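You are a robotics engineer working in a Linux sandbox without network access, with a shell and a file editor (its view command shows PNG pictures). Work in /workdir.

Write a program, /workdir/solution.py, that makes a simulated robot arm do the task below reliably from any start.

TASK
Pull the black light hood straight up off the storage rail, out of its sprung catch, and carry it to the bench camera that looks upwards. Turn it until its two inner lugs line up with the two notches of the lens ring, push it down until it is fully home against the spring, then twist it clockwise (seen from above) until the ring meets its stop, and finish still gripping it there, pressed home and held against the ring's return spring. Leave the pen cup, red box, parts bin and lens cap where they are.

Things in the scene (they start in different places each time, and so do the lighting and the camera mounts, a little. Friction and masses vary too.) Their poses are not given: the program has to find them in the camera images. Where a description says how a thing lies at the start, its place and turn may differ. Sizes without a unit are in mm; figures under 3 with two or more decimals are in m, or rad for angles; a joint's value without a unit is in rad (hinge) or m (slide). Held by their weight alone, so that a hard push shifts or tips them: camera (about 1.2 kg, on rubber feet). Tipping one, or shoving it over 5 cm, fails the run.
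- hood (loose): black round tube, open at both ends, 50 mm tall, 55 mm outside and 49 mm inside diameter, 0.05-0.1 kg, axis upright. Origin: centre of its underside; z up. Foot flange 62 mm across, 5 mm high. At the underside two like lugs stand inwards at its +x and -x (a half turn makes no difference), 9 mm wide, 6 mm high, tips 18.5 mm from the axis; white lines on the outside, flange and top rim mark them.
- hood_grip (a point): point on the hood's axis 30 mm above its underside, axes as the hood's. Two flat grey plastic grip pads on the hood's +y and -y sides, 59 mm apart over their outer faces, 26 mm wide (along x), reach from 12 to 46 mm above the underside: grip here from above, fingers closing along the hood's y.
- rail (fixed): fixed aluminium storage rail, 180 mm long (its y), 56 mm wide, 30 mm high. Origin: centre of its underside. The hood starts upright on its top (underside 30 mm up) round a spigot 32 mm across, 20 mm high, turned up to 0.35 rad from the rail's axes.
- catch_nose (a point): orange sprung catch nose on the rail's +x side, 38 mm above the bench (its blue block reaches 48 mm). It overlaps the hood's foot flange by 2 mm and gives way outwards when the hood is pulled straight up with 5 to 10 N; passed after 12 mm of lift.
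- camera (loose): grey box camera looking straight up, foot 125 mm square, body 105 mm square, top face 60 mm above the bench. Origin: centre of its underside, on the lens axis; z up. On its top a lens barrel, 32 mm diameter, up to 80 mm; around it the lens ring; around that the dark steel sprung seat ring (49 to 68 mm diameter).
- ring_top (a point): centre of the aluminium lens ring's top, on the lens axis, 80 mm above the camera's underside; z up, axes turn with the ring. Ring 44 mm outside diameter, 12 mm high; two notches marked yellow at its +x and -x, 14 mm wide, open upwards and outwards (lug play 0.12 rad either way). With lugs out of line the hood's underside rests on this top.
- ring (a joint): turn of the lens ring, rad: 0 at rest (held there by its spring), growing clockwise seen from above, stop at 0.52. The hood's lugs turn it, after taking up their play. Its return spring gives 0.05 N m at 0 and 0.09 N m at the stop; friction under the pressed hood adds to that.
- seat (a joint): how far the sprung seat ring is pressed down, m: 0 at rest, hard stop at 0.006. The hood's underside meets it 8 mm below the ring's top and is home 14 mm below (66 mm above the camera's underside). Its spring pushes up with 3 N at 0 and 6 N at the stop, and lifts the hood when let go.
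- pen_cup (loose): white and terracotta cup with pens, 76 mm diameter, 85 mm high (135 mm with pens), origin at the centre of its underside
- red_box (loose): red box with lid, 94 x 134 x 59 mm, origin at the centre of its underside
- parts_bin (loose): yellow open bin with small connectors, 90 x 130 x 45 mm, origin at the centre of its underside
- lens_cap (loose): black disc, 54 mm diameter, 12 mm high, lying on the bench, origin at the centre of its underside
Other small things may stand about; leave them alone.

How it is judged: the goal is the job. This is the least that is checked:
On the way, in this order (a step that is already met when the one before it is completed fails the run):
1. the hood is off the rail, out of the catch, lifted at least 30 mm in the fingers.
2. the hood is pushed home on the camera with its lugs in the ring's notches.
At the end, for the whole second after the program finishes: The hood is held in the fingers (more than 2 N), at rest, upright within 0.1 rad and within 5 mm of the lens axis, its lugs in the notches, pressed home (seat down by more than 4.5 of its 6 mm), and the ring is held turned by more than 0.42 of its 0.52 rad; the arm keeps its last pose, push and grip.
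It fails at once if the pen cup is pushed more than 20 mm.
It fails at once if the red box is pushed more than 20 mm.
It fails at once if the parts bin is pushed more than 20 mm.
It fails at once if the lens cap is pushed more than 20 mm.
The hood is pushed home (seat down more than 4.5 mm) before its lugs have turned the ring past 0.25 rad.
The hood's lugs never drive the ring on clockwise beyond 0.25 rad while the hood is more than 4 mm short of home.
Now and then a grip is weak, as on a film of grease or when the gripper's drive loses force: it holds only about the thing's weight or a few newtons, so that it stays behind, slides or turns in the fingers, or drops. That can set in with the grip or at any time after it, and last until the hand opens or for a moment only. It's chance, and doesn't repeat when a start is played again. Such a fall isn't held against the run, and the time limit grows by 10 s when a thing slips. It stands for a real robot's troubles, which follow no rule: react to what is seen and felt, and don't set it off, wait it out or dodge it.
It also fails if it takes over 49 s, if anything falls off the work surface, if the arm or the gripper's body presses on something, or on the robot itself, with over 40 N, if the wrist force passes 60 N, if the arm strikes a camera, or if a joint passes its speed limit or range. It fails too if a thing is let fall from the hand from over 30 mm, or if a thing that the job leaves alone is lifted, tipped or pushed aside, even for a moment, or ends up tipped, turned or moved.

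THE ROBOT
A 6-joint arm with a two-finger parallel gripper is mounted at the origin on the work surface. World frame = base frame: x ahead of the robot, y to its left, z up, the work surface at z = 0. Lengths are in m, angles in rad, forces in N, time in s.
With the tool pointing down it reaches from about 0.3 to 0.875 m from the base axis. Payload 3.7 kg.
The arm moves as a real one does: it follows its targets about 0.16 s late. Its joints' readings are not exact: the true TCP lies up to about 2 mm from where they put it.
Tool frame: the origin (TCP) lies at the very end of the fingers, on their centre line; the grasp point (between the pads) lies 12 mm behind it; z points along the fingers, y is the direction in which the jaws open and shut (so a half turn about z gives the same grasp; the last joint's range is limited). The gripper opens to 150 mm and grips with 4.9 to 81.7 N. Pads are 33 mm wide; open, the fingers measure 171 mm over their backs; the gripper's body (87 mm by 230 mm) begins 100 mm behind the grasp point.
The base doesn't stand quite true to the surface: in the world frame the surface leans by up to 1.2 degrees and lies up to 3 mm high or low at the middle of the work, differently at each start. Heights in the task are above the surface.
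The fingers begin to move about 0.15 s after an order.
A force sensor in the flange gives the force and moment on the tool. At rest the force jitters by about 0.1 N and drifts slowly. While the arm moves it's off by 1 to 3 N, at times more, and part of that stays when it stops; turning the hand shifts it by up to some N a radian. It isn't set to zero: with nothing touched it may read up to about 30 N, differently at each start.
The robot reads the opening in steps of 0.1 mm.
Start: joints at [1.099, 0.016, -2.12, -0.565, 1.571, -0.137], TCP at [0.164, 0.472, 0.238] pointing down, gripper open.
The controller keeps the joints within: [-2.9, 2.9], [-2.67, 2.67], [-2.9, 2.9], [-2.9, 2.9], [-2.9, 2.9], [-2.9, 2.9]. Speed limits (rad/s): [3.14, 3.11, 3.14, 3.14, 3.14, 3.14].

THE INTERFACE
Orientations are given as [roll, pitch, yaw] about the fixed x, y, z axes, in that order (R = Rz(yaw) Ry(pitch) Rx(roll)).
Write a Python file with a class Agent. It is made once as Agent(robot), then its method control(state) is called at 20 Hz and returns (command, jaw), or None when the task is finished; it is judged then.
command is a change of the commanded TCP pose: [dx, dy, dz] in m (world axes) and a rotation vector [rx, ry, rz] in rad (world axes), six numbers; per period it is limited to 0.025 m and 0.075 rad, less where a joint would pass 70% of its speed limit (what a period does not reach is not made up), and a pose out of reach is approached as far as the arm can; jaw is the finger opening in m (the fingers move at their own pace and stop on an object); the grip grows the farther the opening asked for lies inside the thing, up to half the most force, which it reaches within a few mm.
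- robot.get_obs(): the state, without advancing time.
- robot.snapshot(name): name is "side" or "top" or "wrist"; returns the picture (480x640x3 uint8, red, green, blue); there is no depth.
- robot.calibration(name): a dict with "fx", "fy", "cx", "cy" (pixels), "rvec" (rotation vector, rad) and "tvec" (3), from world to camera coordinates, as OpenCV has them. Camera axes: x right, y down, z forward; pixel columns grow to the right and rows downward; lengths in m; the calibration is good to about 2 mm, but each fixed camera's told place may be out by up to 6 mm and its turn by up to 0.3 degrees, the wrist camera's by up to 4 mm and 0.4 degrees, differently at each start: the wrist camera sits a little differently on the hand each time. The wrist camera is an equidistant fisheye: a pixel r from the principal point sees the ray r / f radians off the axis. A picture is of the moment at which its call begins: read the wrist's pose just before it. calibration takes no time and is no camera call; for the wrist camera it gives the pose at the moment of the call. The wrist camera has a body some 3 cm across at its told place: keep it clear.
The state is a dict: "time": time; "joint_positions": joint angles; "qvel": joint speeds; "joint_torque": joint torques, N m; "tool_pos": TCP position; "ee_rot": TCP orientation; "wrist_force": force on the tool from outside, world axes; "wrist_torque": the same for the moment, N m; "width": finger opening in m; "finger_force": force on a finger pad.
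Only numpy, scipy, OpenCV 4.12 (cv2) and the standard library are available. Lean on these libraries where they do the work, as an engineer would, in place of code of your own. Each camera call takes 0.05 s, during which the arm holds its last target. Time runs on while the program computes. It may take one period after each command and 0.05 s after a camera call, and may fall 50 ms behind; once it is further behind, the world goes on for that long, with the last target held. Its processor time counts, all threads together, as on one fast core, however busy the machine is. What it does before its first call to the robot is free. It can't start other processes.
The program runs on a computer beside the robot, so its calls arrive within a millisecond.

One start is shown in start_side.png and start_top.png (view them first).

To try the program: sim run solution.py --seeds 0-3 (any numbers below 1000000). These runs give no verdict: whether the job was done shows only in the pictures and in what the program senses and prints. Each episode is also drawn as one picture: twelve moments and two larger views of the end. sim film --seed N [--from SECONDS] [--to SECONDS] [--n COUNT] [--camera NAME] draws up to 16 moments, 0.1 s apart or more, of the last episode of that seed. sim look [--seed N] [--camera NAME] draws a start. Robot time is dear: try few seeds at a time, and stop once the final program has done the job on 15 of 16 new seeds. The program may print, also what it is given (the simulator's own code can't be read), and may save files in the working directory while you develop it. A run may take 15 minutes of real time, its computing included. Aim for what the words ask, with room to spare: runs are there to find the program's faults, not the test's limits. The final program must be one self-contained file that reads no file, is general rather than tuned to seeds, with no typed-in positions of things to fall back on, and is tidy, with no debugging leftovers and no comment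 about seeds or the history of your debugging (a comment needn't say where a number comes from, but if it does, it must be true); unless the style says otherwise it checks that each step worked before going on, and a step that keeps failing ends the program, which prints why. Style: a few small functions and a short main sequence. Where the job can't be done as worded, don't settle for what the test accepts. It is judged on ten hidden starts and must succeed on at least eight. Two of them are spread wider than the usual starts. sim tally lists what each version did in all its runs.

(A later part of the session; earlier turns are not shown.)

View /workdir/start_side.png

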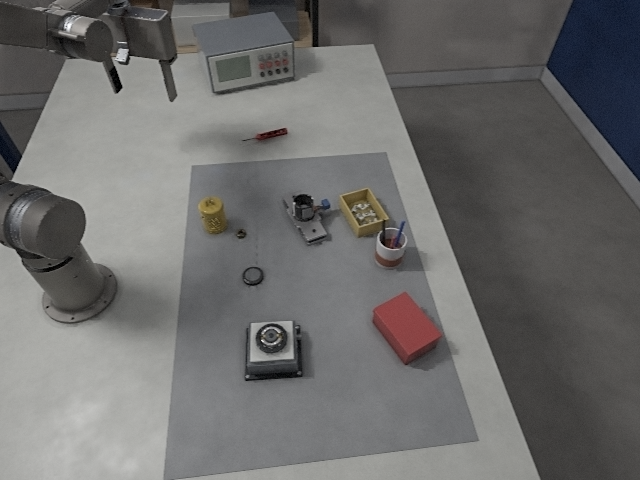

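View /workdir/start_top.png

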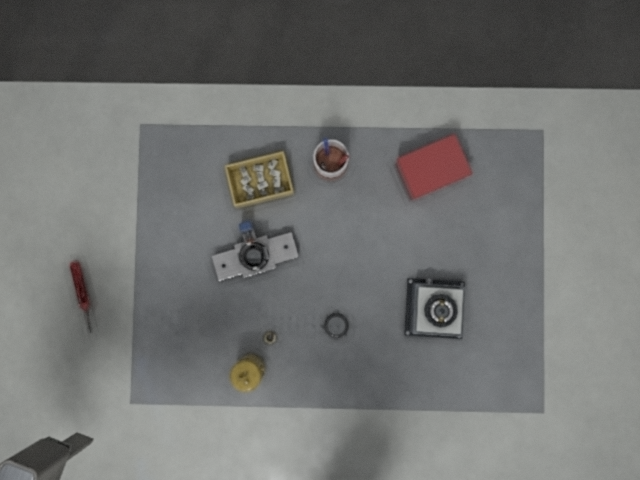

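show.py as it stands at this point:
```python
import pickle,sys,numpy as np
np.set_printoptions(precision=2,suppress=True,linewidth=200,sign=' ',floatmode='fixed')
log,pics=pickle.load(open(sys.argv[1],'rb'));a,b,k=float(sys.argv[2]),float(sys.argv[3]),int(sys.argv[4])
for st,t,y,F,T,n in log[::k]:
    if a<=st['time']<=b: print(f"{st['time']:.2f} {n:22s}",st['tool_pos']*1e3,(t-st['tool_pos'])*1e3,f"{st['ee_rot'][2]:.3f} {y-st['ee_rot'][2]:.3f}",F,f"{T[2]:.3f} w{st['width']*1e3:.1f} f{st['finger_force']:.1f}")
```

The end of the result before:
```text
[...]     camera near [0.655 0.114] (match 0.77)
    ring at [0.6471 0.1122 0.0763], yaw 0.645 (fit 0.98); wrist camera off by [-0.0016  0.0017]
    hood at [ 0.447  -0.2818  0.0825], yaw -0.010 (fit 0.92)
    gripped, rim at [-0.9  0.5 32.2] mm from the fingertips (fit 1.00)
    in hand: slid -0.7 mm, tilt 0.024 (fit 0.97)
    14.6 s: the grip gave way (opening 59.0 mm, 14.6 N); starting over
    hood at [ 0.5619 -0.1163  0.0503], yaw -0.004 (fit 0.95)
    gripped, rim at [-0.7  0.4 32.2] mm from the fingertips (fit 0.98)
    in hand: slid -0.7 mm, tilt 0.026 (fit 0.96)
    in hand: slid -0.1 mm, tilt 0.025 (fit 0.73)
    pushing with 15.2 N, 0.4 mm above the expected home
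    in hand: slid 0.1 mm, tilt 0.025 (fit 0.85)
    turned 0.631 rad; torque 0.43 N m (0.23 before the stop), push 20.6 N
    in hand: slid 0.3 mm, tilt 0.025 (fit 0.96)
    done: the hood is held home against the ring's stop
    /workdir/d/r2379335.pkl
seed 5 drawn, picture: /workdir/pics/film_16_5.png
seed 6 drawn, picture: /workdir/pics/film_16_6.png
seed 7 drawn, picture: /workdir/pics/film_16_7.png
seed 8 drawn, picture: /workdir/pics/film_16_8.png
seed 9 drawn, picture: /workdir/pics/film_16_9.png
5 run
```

```bash
cd /workdir; python3 show.py d/r2377124.pkl 18.3 21.5 2 | cut -c1-170;echo; python3 show.py d/r2376670.pkl 21 24.4 1 | cut -c1-170; echo; python3 show.py d/r2379335.pkl 14.3 24 3 | cut -c1-170
```

View /workdir/pics/film_16_9.png

```text
18.36 press_home/push_down   [ 484.80  164.33   97.30] [ 0.02 -0.16 -2.29] -0.728 0.000 [-0.18  0.28  0.69] -0.001 w58.9 f21.3
18.46 press_home/push_down   [ 484.84  164.34   96.26] [-0.01 -0.17 -2.29] -0.728 -0.000 [ 0.54  0.11  0.92] -0.011 w58.9 f21.3
18.56 press_home/push_down   [ 484.89  164.33   95.26] [-0.05 -0.16 -2.35] -0.728 0.000 [ 0.69 -0.04  0.79] 0.000 w58.9 f21.3
18.66 press_home/push_down   [ 484.91  164.35   94.22] [-0.07 -0.18 -2.35] -0.728 0.000 [-0.07 -0.39  0.85] 0.002 w58.9 f21.3
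18.76 press_home/push_down   [ 484.92  164.32   93.17] [-0.08 -0.15 -2.33] -0.728 0.000 [ 0.34 -0.56  1.01] -0.001 w58.9 f21.3
18.86 press_home/push_down   [ 484.91  164.33   92.11] [-0.06 -0.17 -2.31] -0.728 0.000 [ 0.12 -0.09  0.98] -0.005 w58.9 f21.3
18.96 press_home/push_down   [ 484.92  164.33   91.09] [-0.08 -0.17 -2.31] -0.728 0.000 [ 0.34  0.40  1.12] 0.000 w58.9 f21.3
19.06 press_home/push_down   [ 484.93  164.32   90.04] [-0.09 -0.15 -2.29] -0.728 0.000 [-0.19  0.07  1.21] 0.002 w58.9 f21.3
19.16 press_home/push_down   [ 484.91  164.32   89.02] [-0.07 -0.15 -2.30] -0.728 0.000 [-0.18 -0.06  1.41] 0.007 w58.9 f21.3
19.26 press_home/push_down   [ 484.92  164.32   87.99] [-0.08 -0.15 -2.29] -0.728 0.000 [ 0.09 -0.33  1.26] 0.014 w58.9 f21.3
19.36 press_home/push_down   [ 485.22  164.32   87.24] [-0.38 -0.15 -2.39] -0.728 0.000 [-0.21 -0.06  3.58] -0.010 w58.9 f21.3
19.46 press_home/push_down   [ 485.30  164.33   86.35] [-0.45 -0.16 -2.33] -0.728 0.000 [ 0.53 -0.58  3.46] -0.025 w58.9 f21.3
19.56 press_home/push_down   [ 485.29  164.34   85.44] [-0.45 -0.17 -2.25] -0.728 0.000 [ 0.88 -0.48  3.76] -0.028 w58.9 f21.3
19.66 press_home/push_down   [ 485.27  164.33   84.55] [-0.43 -0.16 -2.18] -0.728 0.000 [ 1.25  0.45  3.94] -0.034 w58.9 f21.3
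19.76 press_home/push_down   [ 485.22  164.33   83.67] [-0.37 -0.16 -2.11] -0.728 0.000 [ 1.25  0.46  3.81] -0.031 w58.9 f21.3
19.86 press_home/push_down   [ 485.10  164.31   82.76] [-0.26 -0.14 -2.01] -0.728 0.000 [ 0.96  0.22  3.99] -0.029 w58.9 f21.3
19.96 press_home/push_down   [ 485.02  164.30   81.89] [-0.18 -0.13 -1.96] -0.728 0.000 [ 0.59 -0.16  3.50] -0.028 w58.9 f21.3
20.06 press_home/push_down   [ 485.01  164.30   81.05] [-0.16 -0.13 -1.98] -0.728 -0.000 [ 0.63  0.01  3.13] -0.014 w58.9 f21.3
20.16 press_home/push_down   [ 484.95  164.29   80.17] [-0.11 -0.13 -1.93] -0.728 0.000 [ 0.69  0.16  3.47] -0.011 w58.9 f21.3
20.26 press_home/push_down   [ 484.93  164.29   79.31] [-0.09 -0.12 -1.90] -0.728 0.000 [ 0.59  0.14  3.61] -0.007 w58.9 f21.3
20.36 press_home/push_down   [ 484.95  164.27   78.49] [-0.11 -0.11 -1.91] -0.728 0.000 [ 0.71 -0.06  3.63] 0.001 w58.9 f21.3
20.46 press_home/push_down   [ 484.92  164.30   77.64] [-0.07 -0.14 -1.94] -0.728 0.000 [ 0.69  0.15  3.26] -0.012 w58.9 f21.3
20.56 press_home/push_down   [ 484.92  164.32   76.81] [-0.08 -0.15 -1.91] -0.728 0.000 [ 0.83 -0.16  4.42] -0.012 w58.9 f21.4
20.66 release_on_seat/move   [ 484.95  164.30   75.99] [-0.01 -0.00  0.41] -0.728 -0.000 [ 0.26 -0.38  4.39] -0.022 w58.9 f21.3
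20.76 release_on_seat/move   [ 484.89  164.31   75.69] [ 0.06 -0.01  0.71] -0.728 0.000 [ 1.05 -0.02  4.42] -0.019 w58.9 f21.3
20.86 release_on_seat/open/wait [ 484.80  164.30   75.70] [ 0.14 -0.00  0.70] -0.728 0.000 [ 1.18 -0.08  4.62] -0.023 w58.9 f21.3
20.96 release_on_seat/open/wait [ 484.61  164.23   75.80] [ 0.33  0.06  0.60] -0.728 0.000 [ 1.09 -0.46  4.76] -0.024 w58.9 f21.3
21.06 release_on_seat/open/wait [ 484.54  164.23   75.96] [ 0.40  0.07  0.43] -0.728 0.000 [ 0.02 -1.30  4.26] -0.021 w62.7 f1.1
21.16 release_on_seat/open/wait [ 484.31  164.17   75.83] [ 0.63  0.12  0.57] -0.728 0.000 [ 0.77 -0.57  1.64] -0.027 w75.1 f0.0
21.26 release_on_seat/open/wait [ 484.31  164.16   75.83] [ 0.63  0.13  0.57] -0.728 0.000 [ 0.80 -0.50  1.53] -0.023 w77.6 f0.0
21.36 grip/tare              [ 484.56  164.22   76.10] [ 0.38  0.07  0.29] -0.728 0.000 [ 1.02 -0.22  1.80] -0.027 w77.9 f0.0
21.46 grip/tare              [ 484.76  164.26   76.33] [ 0.18  0.03  0.07] -0.728 0.000 [ 0.85 -0.21  1.64] -0.029 w77.9 f0.0

21.01 twist/press_and_turn   [ 588.76  177.72   84.54] [-1.33 -0.62 -2.46] 0.520 -0.015 [-6.08 -2.05 16.89] -0.014 w58.9 f40.6
21.11 twist/press_and_turn   [ 588.73  177.74   84.51] [-1.32 -0.65 -2.43] 0.520 -0.030 [-6.18 -1.96 17.11] -0.007 w58.9 f40.6
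21.16 twist/press_and_turn   [ 588.78  177.72   84.56] [-1.36 -0.65 -2.48] 0.518 -0.043 [-4.97 -2.17 16.02] 0.021 w58.9 f40.6
21.21 twist/press_and_turn   [ 588.83  177.65   84.56] [-1.40 -0.61 -2.48] 0.511 -0.051 [-3.32 -2.56 14.78] 0.080 w58.9 f40.6
21.26 twist/press_and_turn   [ 588.89  177.57   84.54] [-1.45 -0.55 -2.46] 0.501 -0.056 [-2.99 -2.84 14.31] 0.081 w58.9 f40.6
21.31 twist/press_and_turn   [ 588.95  177.50   84.56] [-1.50 -0.49 -2.49] 0.489 -0.059 [-2.66 -2.85 13.87] 0.098 w58.9 f40.6
21.36 twist/press_and_turn   [ 588.94  177.41   84.53] [-1.47 -0.42 -2.45] 0.476 -0.061 [-2.63 -3.23 14.07] 0.108 w58.9 f40.6
21.41 twist/press_and_turn   [ 588.99  177.37   84.55] [-1.52 -0.40 -2.48] 0.462 -0.062 [-2.47 -3.77 14.12] 0.107 w59.0 f40.6
21.46 twist/press_and_turn   [ 588.98  177.33   84.52] [-1.50 -0.38 -2.44] 0.447 -0.062 [-2.52 -3.71 14.54] 0.113 w59.0 f40.6
21.51 twist/press_and_turn   [ 588.98  177.30   84.51] [-1.49 -0.37 -2.44] 0.433 -0.063 [-2.39 -3.78 14.14] 0.106 w59.0 f40.6
21.56 twist/press_and_turn   [ 589.00  177.25   84.53] [-1.51 -0.34 -2.47] 0.418 -0.063 [-2.23 -3.65 13.62] 0.106 w59.0 f40.6
21.61 twist/press_and_turn   [ 588.98  177.26   84.50] [-1.48 -0.37 -2.47] 0.403 -0.063 [-1.76 -4.09 13.24] 0.100 w59.0 f40.6
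21.66 twist/press_and_turn   [ 589.01  177.26   84.52] [-1.50 -0.39 -2.51] 0.388 -0.063 [-1.66 -3.47 13.44] 0.105 w59.0 f40.6
21.71 twist/press_and_turn   [ 589.01  177.21   84.51] [-1.49 -0.36 -2.51] 0.373 -0.063 [-2.02 -4.82 13.83] 0.098 w59.0 f40.6
21.76 twist/press_and_turn   [ 589.03  177.19   84.51] [-1.51 -0.36 -2.51] 0.358 -0.063 [-2.06 -4.46 13.96] 0.104 w59.0 f40.6
21.81 twist/press_and_turn   [ 589.05  177.20   84.53] [-1.52 -0.39 -2.53] 0.343 -0.063 [-2.49 -5.12 14.33] 0.113 w59.0 f40.6
21.86 twist/press_and_turn   [ 589.04  177.16   84.50] [-1.50 -0.37 -2.50] 0.328 -0.063 [-1.96 -4.99 14.90] 0.123 w59.0 f40.6
21.91 twist/press_and_turn   [ 589.06  177.13   84.51] [-1.53 -0.37 -2.51] 0.313 -0.063 [-1.80 -4.75 14.18] 0.113 w59.0 f40.6
21.96 twist/press_and_turn   [ 589.05  177.12   84.50] [-1.51 -0.38 -2.50] 0.298 -0.063 [-2.48 -5.17 14.12] 0.120 w59.0 f40.6
22.01 twist/press_and_turn   [ 589.05  177.09   84.49] [-1.50 -0.37 -2.49] 0.284 -0.063 [-2.43 -4.73 14.63] 0.103 w59.0 f40.6
22.06 twist/press_and_turn   [ 589.09  177.09   84.52] [-1.53 -0.40 -2.53] 0.269 -0.063 [-2.25 -5.62 14.60] 0.126 w59.0 f40.6
22.11 twist/press_and_turn   [ 589.07  177.07   84.50] [-1.51 -0.42 -2.50] 0.254 -0.063 [-2.06 -5.33 14.65] 0.124 w59.0 f40.6
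22.16 twist/press_and_turn   [ 589.09  177.06   84.53] [-1.53 -0.44 -2.53] 0.239 -0.063 [-2.75 -5.81 13.99] 0.111 w59.0 f40.6
22.21 twist/press_and_turn   [ 589.07  177.03   84.51] [-1.51 -0.43 -2.51] 0.224 -0.063 [-2.74 -5.05 14.62] 0.129 w59.0 f40.6
22.26 twist/press_and_turn   [ 589.08  176.99   84.51] [-1.51 -0.43 -2.52] 0.209 -0.064 [-2.16 -5.83 14.61] 0.128 w59.0 f40.6
22.31 twist/press_and_turn   [ 589.08  177.00   84.50] [-1.52 -0.49 -2.50] 0.194 -0.064 [-2.17 -6.18 14.94] 0.126 w59.0 f40.6
22.36 twist/press_and_turn   [ 589.11  176.96   84.53] [-1.54 -0.49 -2.53] 0.179 -0.064 [-1.91 -6.21 14.69] 0.121 w59.0 f40.6
22.41 twist/press_and_turn   [ 589.10  176.96   84.53] [-1.53 -0.53 -2.53] 0.164 -0.064 [-1.37 -6.29 14.95] 0.130 w59.0 f40.6
22.46 twist/press_and_turn   [ 589.09  176.93   84.50] [-1.52 -0.56 -2.50] 0.149 -0.064 [-2.21 -6.75 14.38] 0.122 w59.0 f40.7
22.51 twist/press_and_turn   [ 589.09  176.87   84.48] [-1.51 -0.54 -2.48] 0.134 -0.064 [-2.54 -6.11 14.91] 0.139 w59.0 f40.7
22.56 twist/press_and_turn   [ 589.12  176.83   84.50] [-1.54 -0.55 -2.50] 0.119 -0.064 [-2.57 -5.84 14.76] 0.142 w59.0 f40.7
22.61 twist/press_and_turn   [ 589.14  176.80   84.50] [-1.56 -0.56 -2.50] 0.104 -0.064 [-2.60 -6.33 15.13] 0.136 w59.0 f40.7
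22.66 twist/press_and_turn   [ 589.15  176.75   84.50] [-1.57 -0.55 -2.50] 0.089 -0.064 [-2.28 -5.91 14.47] 0.135 w59.0 f40.7
22.71 twist/press_and_turn   [ 589.15  176.69   84.49] [-1.57 -0.53 -2.50] 0.074 -0.064 [-2.20 -5.72 14.50] 0.127 w59.0 f40.7
22.76 twist/press_and_turn   [ 589.17  176.67   84.50] [-1.59 -0.56 -2.50] 0.059 -0.064 [-2.83 -6.28 14.95] 0.137 w59.0 f40.7
22.81 twist/press_and_turn   [ 589.20  176.63   84.53] [-1.62 -0.56 -2.53] 0.044 -0.064 [-2.85 -6.10 14.82] 0.143 w59.0 f40.7
22.86 twist/press_and_turn   [ 589.19  176.59   84.52] [-1.61 -0.56 -2.52] 0.029 -0.064 [-3.18 -5.81 15.50] 0.126 w59.0 f40.7
22.91 twist/press_and_turn   [ 589.17  176.55   84.48] [-1.59 -0.54 -2.48] 0.014 -0.054 [-3.45 -5.73 16.14] 0.143 w59.0 f40.7
22.96 twist/press_and_turn   [ 589.19  176.52   84.49] [-1.61 -0.55 -2.49] -0.001 -0.044 [-3.85 -6.54 16.12] 0.143 w59.0 f40.7
23.01 twist/press_and_turn   [ 589.21  176.50   84.50] [-1.63 -0.57 -2.50] -0.014 -0.035 [-3.95 -6.71 15.71] 0.150 w59.0 f40.7
23.06 twist/press_and_turn   [ 589.20  176.43   84.49] [-1.62 -0.54 -2.49] -0.025 -0.030 [-4.30 -6.29 16.02] 0.147 w59.0 f40.7
23.11 twist/press_and_turn   [ 589.20  176.43   84.48] [-1.62 -0.56 -2.49] -0.033 -0.027 [-3.88 -6.29 16.15] 0.159 w59.0 f40.7
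23.16 twist/press_and_turn   [ 589.21  176.38   84.47] [-1.63 -0.54 -2.47] -0.040 -0.025 [-4.25 -6.02 16.54] 0.151 w59.0 f40.7
23.21 twist/press_and_turn   [ 589.22  176.37   84.48] [-1.64 -0.55 -2.49] -0.046 -0.024 [-3.82 -5.79 16.56] 0.149 w59.0 f40.7
23.26 twist/press_and_turn   [ 589.19  176.35   84.46] [-1.61 -0.57 -2.46] -0.052 -0.023 [-4.01 -6.50 16.68] 0.155 w59.0 f40.7
23.31 twist/press_and_turn   [ 589.20  176.31   84.47] [-1.63 -0.58 -2.47] -0.057 -0.023 [-4.46 -6.79 16.65] 0.161 w59.0 f40.7
23.36 twist/press_and_turn   [ 589.23  176.28   84.47] [-1.66 -0.60 -2.48] -0.062 -0.023 [-4.67 -7.20 16.91] 0.192 w59.0 f40.7
23.41 twist/press_and_turn   [ 589.21  176.22   84.46] [-1.64 -0.58 -2.46] -0.067 -0.023 [-5.11 -6.97 17.29] 0.204 w59.0 f40.7
23.46 twist/press_and_turn   [ 589.22  176.17   84.45] [-1.67 -0.58 -2.45] -0.072 -0.023 [-5.99 -6.96 17.76] 0.227 w59.0 f40.7
23.51 twist/press_and_turn   [ 589.22  176.11   84.45] [-1.69 -0.57 -2.45] -0.077 -0.023 [-6.23 -7.15 18.08] 0.229 w59.0 f40.7
23.56 twist/press_and_turn   [ 589.24  176.02   84.45] [-1.75 -0.53 -2.45] -0.082 -0.023 [-6.61 -7.44 19.07] 0.253 w59.0 f40.7
23.61 twist/press_and_turn   [ 589.22  175.98   84.42] [-1.75 -0.55 -2.42] -0.087 -0.023 [-6.30 -7.45 19.52] 0.247 w59.0 f40.7
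23.66 twist/press_and_turn   [ 589.23  175.90   84.43] [-1.80 -0.53 -2.39] -0.092 -0.011 [-6.90 -8.13 20.53] 0.267 w59.0 f40.7
23.71 twist/press_and_turn   [ 589.22  175.83   84.40] [-1.83 -0.51 -2.32] -0.097 -0.006 [-6.89 -7.88 21.09] 0.268 w59.0 f40.7
23.76 twist/press_and_turn   [ 589.20  175.79   84.39] [-1.85 -0.53 -2.26] -0.100 -0.002 [-6.76 -7.68 21.51] 0.269 w59.0 f40.7
23.81 twist/press_and_turn   [ 589.21  175.75   84.38] [-1.89 -0.53 -2.19] -0.101 -0.002 [-6.61 -7.45 21.76] 0.259 w59.0 f40.7
23.86 twist/press_and_turn   [ 589.21  175.76   84.40] [-1.92 -0.58 -2.17] -0.101 -0.002 [-6.61 -6.92 21.54] 0.272 w59.0 f40.7
23.91 twist/press_and_turn   [ 589.22  175.77   84.41] [-1.97 -0.64 -2.11] -0.101 -0.002 [-6.80 -7.16 21.86] 0.289 w59.0 f40.7
23.96 twist/press_and_turn   [ 589.20  175.76   84.40] [-1.98 -0.66 -2.05] -0.101 -0.002 [-6.66 -6.66 21.84] 0.272 w59.0 f40.7
24.01 twist/press_and_turn   [ 589.17  175.73   84.39] [-1.96 -0.66 -2.01] -0.101 -0.002 [-5.80 -6.47 20.29] 0.252 w59.0 f40.7
24.06 twist/press_and_turn   [ 589.16  175.73   84.44] [-1.95 -0.68 -2.05] -0.101 -0.002 [-4.77 -6.12 19.44] 0.216 w59.0 f40.7
24.11 twist/press_and_turn   [ 589.14  175.71   84.44] [-1.94 -0.67 -2.06] -0.101 -0.002 [-4.29 -5.80 18.94] 0.208 w59.0 f40.7
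24.16 twist/press_and_turn   [ 589.12  175.70   84.44] [-1.92 -0.67 -2.05] -0.101 -0.002 [-3.93 -5.46 18.28] 0.198 w59.0 f40.7
24.21 release_on_seat/halt   [ 589.10  175.73   84.43] [ 0.00  0.00  0.00] -0.101 -0.000 [-3.68 -5.44 18.10] 0.189 w59.0 f40.7
24.26 release_on_seat/move   [ 589.11  175.69   84.42] [-0.01  0.03  0.01] -0.101 0.004 [-3.57 -5.57 17.99] 0.201 w59.0 f40.7
24.31 release_on_seat/move   [ 589.09  175.70   84.46] [ 0.01  0.03 -0.02] -0.101 0.017 [-3.48 -5.79 16.18] 0.177 w59.0 f40.7
24.36 release_on_seat/move   [ 589.08  175.68   84.49] [ 0.02  0.04 -0.06] -0.101 0.037 [-2.80 -5.79 13.61] 0.131 w59.0 f40.7

14.36 carry/visit/wait       [ 447.68 -282.91  165.02] [-1.20  0.48 -0.02] -0.010 0.000 [ 1.38 -0.01 -0.88] -0.015 w59.0 f16.6
14.51 carry/visit/move       [ 446.34 -281.76  164.64] [ 0.34 -0.28  0.36] -0.010 0.001 [ 0.85 -0.57 -1.65] 0.001 w59.0 f14.6
14.71 let_go/put_down/move   [ 446.44 -281.74  164.73] [ 0.24 -0.30  0.27] -0.010 0.001 [ 1.04 -0.52 -1.05] 0.004 w59.0 f14.6
14.86 let_go/put_down/move   [ 446.69 -281.56  165.04] [ 1.92  2.33 -0.04] -0.009 0.000 [ 0.05 -0.48 -0.75] 0.006 w59.0 f14.6
15.01 let_go/put_down/move   [ 447.96 -279.96  165.41] [10.43 14.98 -0.41] -0.010 0.001 [ 0.39 -0.09 -0.91] -0.011 w59.0 f14.6
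15.16 let_go/put_down/move   [ 455.18 -269.83  166.19] [19.83 29.05 -1.19] -0.011 0.001 [ 0.66 -1.71 -0.62] 0.001 w59.0 f14.6
15.31 let_go/put_down/move   [ 469.63 -249.19  166.62] [26.31 38.90 -1.62] -0.010 0.001 [ 0.45 -0.26 -1.77] -0.002 w59.0 f14.6
15.46 let_go/put_down/move   [ 488.98 -221.11  166.61] [29.03 42.95 -1.61] -0.009 -0.000 [-0.70 -1.64 -2.72] 0.008 w59.0 f14.6
15.61 let_go/put_down/move   [ 510.60 -189.62  166.65] [27.24 40.33 -1.65] -0.008 -0.001 [-0.66 -0.11  0.18] -0.002 w59.0 f14.6
15.76 let_go/put_down/move   [ 531.18 -159.40  166.64] [21.23 31.34 -1.64] -0.007 -0.002 [-0.79 -0.43  0.21] -0.012 w59.0 f14.6
15.91 let_go/put_down/move   [ 547.61 -135.05  166.57] [11.90 17.34 -1.57] -0.007 -0.003 [ 0.40 -0.72 -1.39] -0.002 w59.0 f14.6
16.06 let_go/put_down/move   [ 557.21 -120.88  166.15] [ 2.79  3.88 -6.07] -0.007 -0.002 [ 0.16  0.28 -0.61] -0.003 w59.0 f14.6
16.21 let_go/put_down/move   [ 560.19 -117.43  163.57] [ -0.19   0.43 -27.00] -0.009 -0.001 [-0.03 -0.19 -0.32] 0.002 w59.0 f14.6
16.36 let_go/put_down/move   [ 561.51 -117.69  147.58] [ -1.51   0.69 -45.40] -0.010 0.001 [ 1.04 -0.21  0.27] -0.009 w59.0 f14.6
16.51 let_go/put_down/move   [ 561.10 -117.55  116.58] [ -1.10   0.55 -46.50] -0.011 0.001 [-0.04 -0.11 -0.46] 0.004 w59.0 f14.6
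16.66 let_go/put_down/move   [ 560.13 -117.23   82.54] [ -0.13   0.23 -30.04] -0.011 0.001 [ 0.89 -0.19 -0.26] -0.016 w59.0 f14.6
16.81 let_go/put_down/wait   [ 558.95 -116.82   58.39] [ 1.05 -0.18 -7.13] -0.011 0.001 [ 0.77 -0.08 -1.80] -0.007 w59.0 f14.6
16.96 let_go/put_down/tare   [ 559.57 -116.95   52.20] [ 0.43 -0.05 -0.94] -0.010 0.001 [ 0.43 -0.33 -1.35] 0.006 w59.0 f14.6
17.11 let_go/put_down/tare   [ 560.77 -116.98   53.01] [-0.77 -0.02 -1.75] -0.010 0.001 [ 0.31 -0.27 -0.78] 0.003 w59.0 f14.6
17.26 let_go/put_down        [ 560.77 -116.81   52.88] [-0.77 -0.19 -4.62] -0.010 0.000 [-0.15  0.14 -0.16] -0.010 w59.0 f14.6
17.41 let_go/put_down        [ 560.62 -116.71   50.53] [-0.62 -0.29 -5.27] -0.009 0.000 [ 0.29 -0.10  0.66] -0.012 w59.0 f14.6
17.56 let_go/put_down        [ 560.26 -116.53   47.01] [-0.26 -0.47 -4.75] -0.009 0.000 [ 0.27  0.00  0.87] 0.002 w59.0 f14.6
17.71 let_go/put_down        [ 560.23 -116.53   43.91] [-0.23 -0.47 -4.65] -0.009 0.000 [ 0.02  0.22  0.65] -0.014 w59.0 f14.6
17.86 let_go/put_down        [ 560.25 -116.52   40.96] [-0.25 -0.48 -4.70] -0.009 0.000 [-0.27  0.21  0.57] -0.006 w59.0 f14.6
18.01 let_go/put_down        [ 560.27 -116.52   37.99] [-0.27 -0.48 -4.73] -0.009 0.000 [-0.07  0.21  0.71] -0.013 w59.0 f14.6
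18.16 let_go/put_down        [ 560.28 -116.50   35.01] [-0.28 -0.50 -4.75] -0.009 0.000 [-0.68  0.54  0.24] -0.001 w59.0 f14.6
18.31 let_go/put_down        [ 560.27 -116.51   31.99] [-0.27 -0.49 -4.72] -0.009 0.000 [-0.08  0.91  0.62] -0.006 w59.0 f14.6
18.46 let_go/put_down        [ 560.26 -116.51   28.99] [-0.26 -0.49 -4.73] -0.009 0.000 [-0.05  0.12  0.21] -0.018 w59.0 f14.6
18.61 let_go/put_down        [ 560.26 -116.51   25.97] [-0.26 -0.49 -4.71] -0.009 0.000 [ 0.14  0.77  0.10] -0.019 w59.0 f14.6
18.76 let_go/put_down        [ 560.28 -116.51   23.01] [-0.28 -0.49 -4.74] -0.009 0.000 [ 0.02  0.51  0.14] -0.014 w59.0 f14.6
18.91 let_go/put_down        [ 560.25 -116.50   19.98] [-0.25 -0.50 -4.72] -0.009 0.000 [ 0.00  0.88  0.65] -0.002 w59.0 f14.6
19.06 let_go/put_down        [ 560.37 -116.54   17.10] [-0.37 -0.46 -4.83] -0.009 0.000 [ 0.21  0.04  2.53] 0.009 w59.0 f14.6
19.21 let_go/put_down        [ 560.58 -116.62   14.31] [-0.58 -0.38 -5.04] -0.009 0.000 [-0.12  0.56  2.38] -0.012 w59.0 f14.6
19.36 let_go/open/wait       [ 561.99 -117.14   13.49] [-0.35  0.16  0.00] -0.009 -0.000 [-1.91  0.97 15.18] -0.066 w58.9 f40.9
19.51 let_go/open/wait       [ 561.89 -116.90   13.53] [-0.25 -0.08 -0.04] -0.009 -0.001 [ 0.82 -0.20  4.66] 0.006 w58.9 f40.9
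19.66 let_go/open/wait       [ 560.90 -116.15   12.70] [ 0.75 -0.84  0.78] -0.009 -0.000 [ 0.24  0.42  0.85] -0.006 w75.1 f0.0
19.81 let_go/open/wait       [ 561.37 -116.30   13.36] [ 0.27 -0.68  0.13] -0.009 -0.000 [ 0.27  0.52  0.56] -0.004 w77.9 f0.0
19.96 survey_hood/spot_hood/move [ 561.62 -116.39   13.95] [ 0.03 -0.60 16.06] -0.009 -0.000 [-0.26  0.29  0.10] -0.010 w77.9 f0.0
20.11 survey_hood/spot_hood/move [ 560.18 -115.92   22.23] [ 1.46 -1.07 50.16] -0.009 -0.000 [ 0.47  0.70 -2.37] -0.014 w77.9 f0.0
20.26 survey_hood/spot_hood/move [ 560.63 -116.06   55.13] [ 1.02 -0.92 66.98] -0.009 -0.000 [ 0.67 -0.12 -1.68] -0.019 w77.9 f0.0
20.41 survey_hood/spot_hood/move [ 562.47 -116.65  103.65] [-0.83 -0.33 53.85] -0.009 -0.000 [ 1.61  3.19  0.80] -0.007 w77.9 f0.0
20.56 survey_hood/spot_hood/visit/move [ 563.86 -117.11  146.57] [-4.53  0.16 18.43] -0.009 -0.000 [-0.35  0.39  1.54] -0.008 w77.9 f0.0
20.71 survey_hood/spot_hood/visit/move [ 562.57 -116.80  165.48] [-32.67   0.23  -0.48] -0.009 -0.000 [ 1.54  0.69  1.06] -0.012 w77.9 f0.0
20.86 survey_hood/spot_hood/visit/move [ 540.99 -115.42  164.49] [-47.20  -0.68   0.51] -0.008 -0.002 [ 1.58  1.36  0.66] -0.017 w77.9 f0.0
21.01 survey_hood/spot_hood/visit/wait [ 506.26 -114.73  164.14] [-21.47  -1.26   0.86] -0.008 -0.001 [ 0.11 -1.43 -0.48] -0.015 w77.9 f0.0
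21.16 survey_hood/spot_hood/visit/wait [ 487.57 -114.56  164.98] [-2.77 -1.43  0.02] -0.009 -0.000 [-1.07  0.46 -0.02] -0.024 w77.9 f0.0
21.31 survey_hood/move       [ 486.01 -115.22  165.53] [ 1.37 -0.77 -0.53] -0.009 0.000 [ 0.09  0.43 -0.04] -0.020 w77.9 f0.0
21.51 survey_hood/move       [ 486.67 -115.53  165.49] [27.04 -0.58 -0.49] -0.009 0.004 [-1.75  0.64 -0.78] -0.012 w77.9 f0.0
21.66 survey_hood/visit/move [ 504.64 -116.42  166.77] [19.65  0.28 -4.02] -0.007 0.004 [-1.41  1.28  0.34] -0.002 w77.9 f0.0
21.81 survey_hood/visit/move [ 521.92 -116.52  164.92] [ 14.74   0.32 -31.71] -0.004 0.001 [-0.25  1.08  2.26] -0.012 w77.9 f0.0
21.96 survey_hood/visit/move [ 533.23 -116.45  146.88] [ 20.73   0.18 -54.92] -0.003 0.001 [-1.03  0.04  3.28] 0.001 w77.9 f0.0
22.11 survey_hood/visit/move [ 547.94 -116.26  108.64] [ 13.96  -0.04 -35.64] -0.003 0.000 [ 1.08  0.24  0.49] -0.008 w77.9 f0.0
22.26 survey_hood/visit/wait [ 556.95 -115.50   78.12] [ 4.95 -0.81 -5.12] -0.003 0.000 [-0.34  1.12 -1.43] -0.006 w77.9 f0.0
22.41 survey_hood/visit/wait [ 560.74 -115.75   73.62] [ 1.16 -0.56 -0.62] -0.003 0.000 [-0.13  1.13  0.65] -0.019 w77.9 f0.0
22.61 grip/tare              [ 562.38 -116.02   74.83] [-0.48 -0.28 -1.83] -0.003 0.000 [ 0.25  0.53  0.51] -0.007 w77.9 f0.0
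22.76 grip/visit/move        [ 562.44 -115.96   74.74] [-0.54 -0.35 -2.60] -0.003 0.000 [ 0.04 -0.26  0.31] -0.003 w77.9 f0.0
22.91 grip/visit/move        [ 562.55 -115.94   73.86] [-0.65 -0.37 -6.08] -0.003 -0.000 [-0.52 -0.20 -0.03] 0.003 w77.9 f0.0
23.06 grip/visit/move        [ 563.22 -116.16   70.93] [ -1.31  -0.15 -10.63] -0.003 -0.000 [-0.52 -0.54  1.05] -0.003 w77.9 f0.0
23.21 grip/visit/move        [ 562.64 -115.94   63.93] [ -0.72  -0.38 -13.16] -0.003 -0.000 [-0.92 -0.08 -0.04] -0.000 w77.9 f0.0
23.36 grip/visit/move        [ 562.27 -115.87   54.76] [ -0.35  -0.46 -14.23] -0.003 -0.000 [-0.18  0.08 -0.02] -0.006 w77.9 f0.0
23.51 grip/visit/move        [ 562.15 -115.79   44.65] [ -0.23  -0.54 -13.66] -0.004 -0.000 [ 0.18  0.19  1.18] -0.004 w77.9 f0.0
23.66 grip/visit/move        [ 562.11 -115.78   34.86] [ -0.18  -0.55 -11.34] -0.004 -0.000 [-0.02  0.08  0.41] 0.012 w77.9 f0.0
23.81 grip/visit/move        [ 562.04 -115.77   26.66] [-0.11 -0.57 -7.50] -0.004 -0.000 [-0.65  0.65 -0.06] -0.003 w77.9 f0.0
23.96 grip/visit/wait        [ 562.02 -115.80   21.25] [-0.10 -0.54 -2.95] -0.004 -0.000 [-0.25 -0.17  0.23] 0.002 w77.9 f0.0
```

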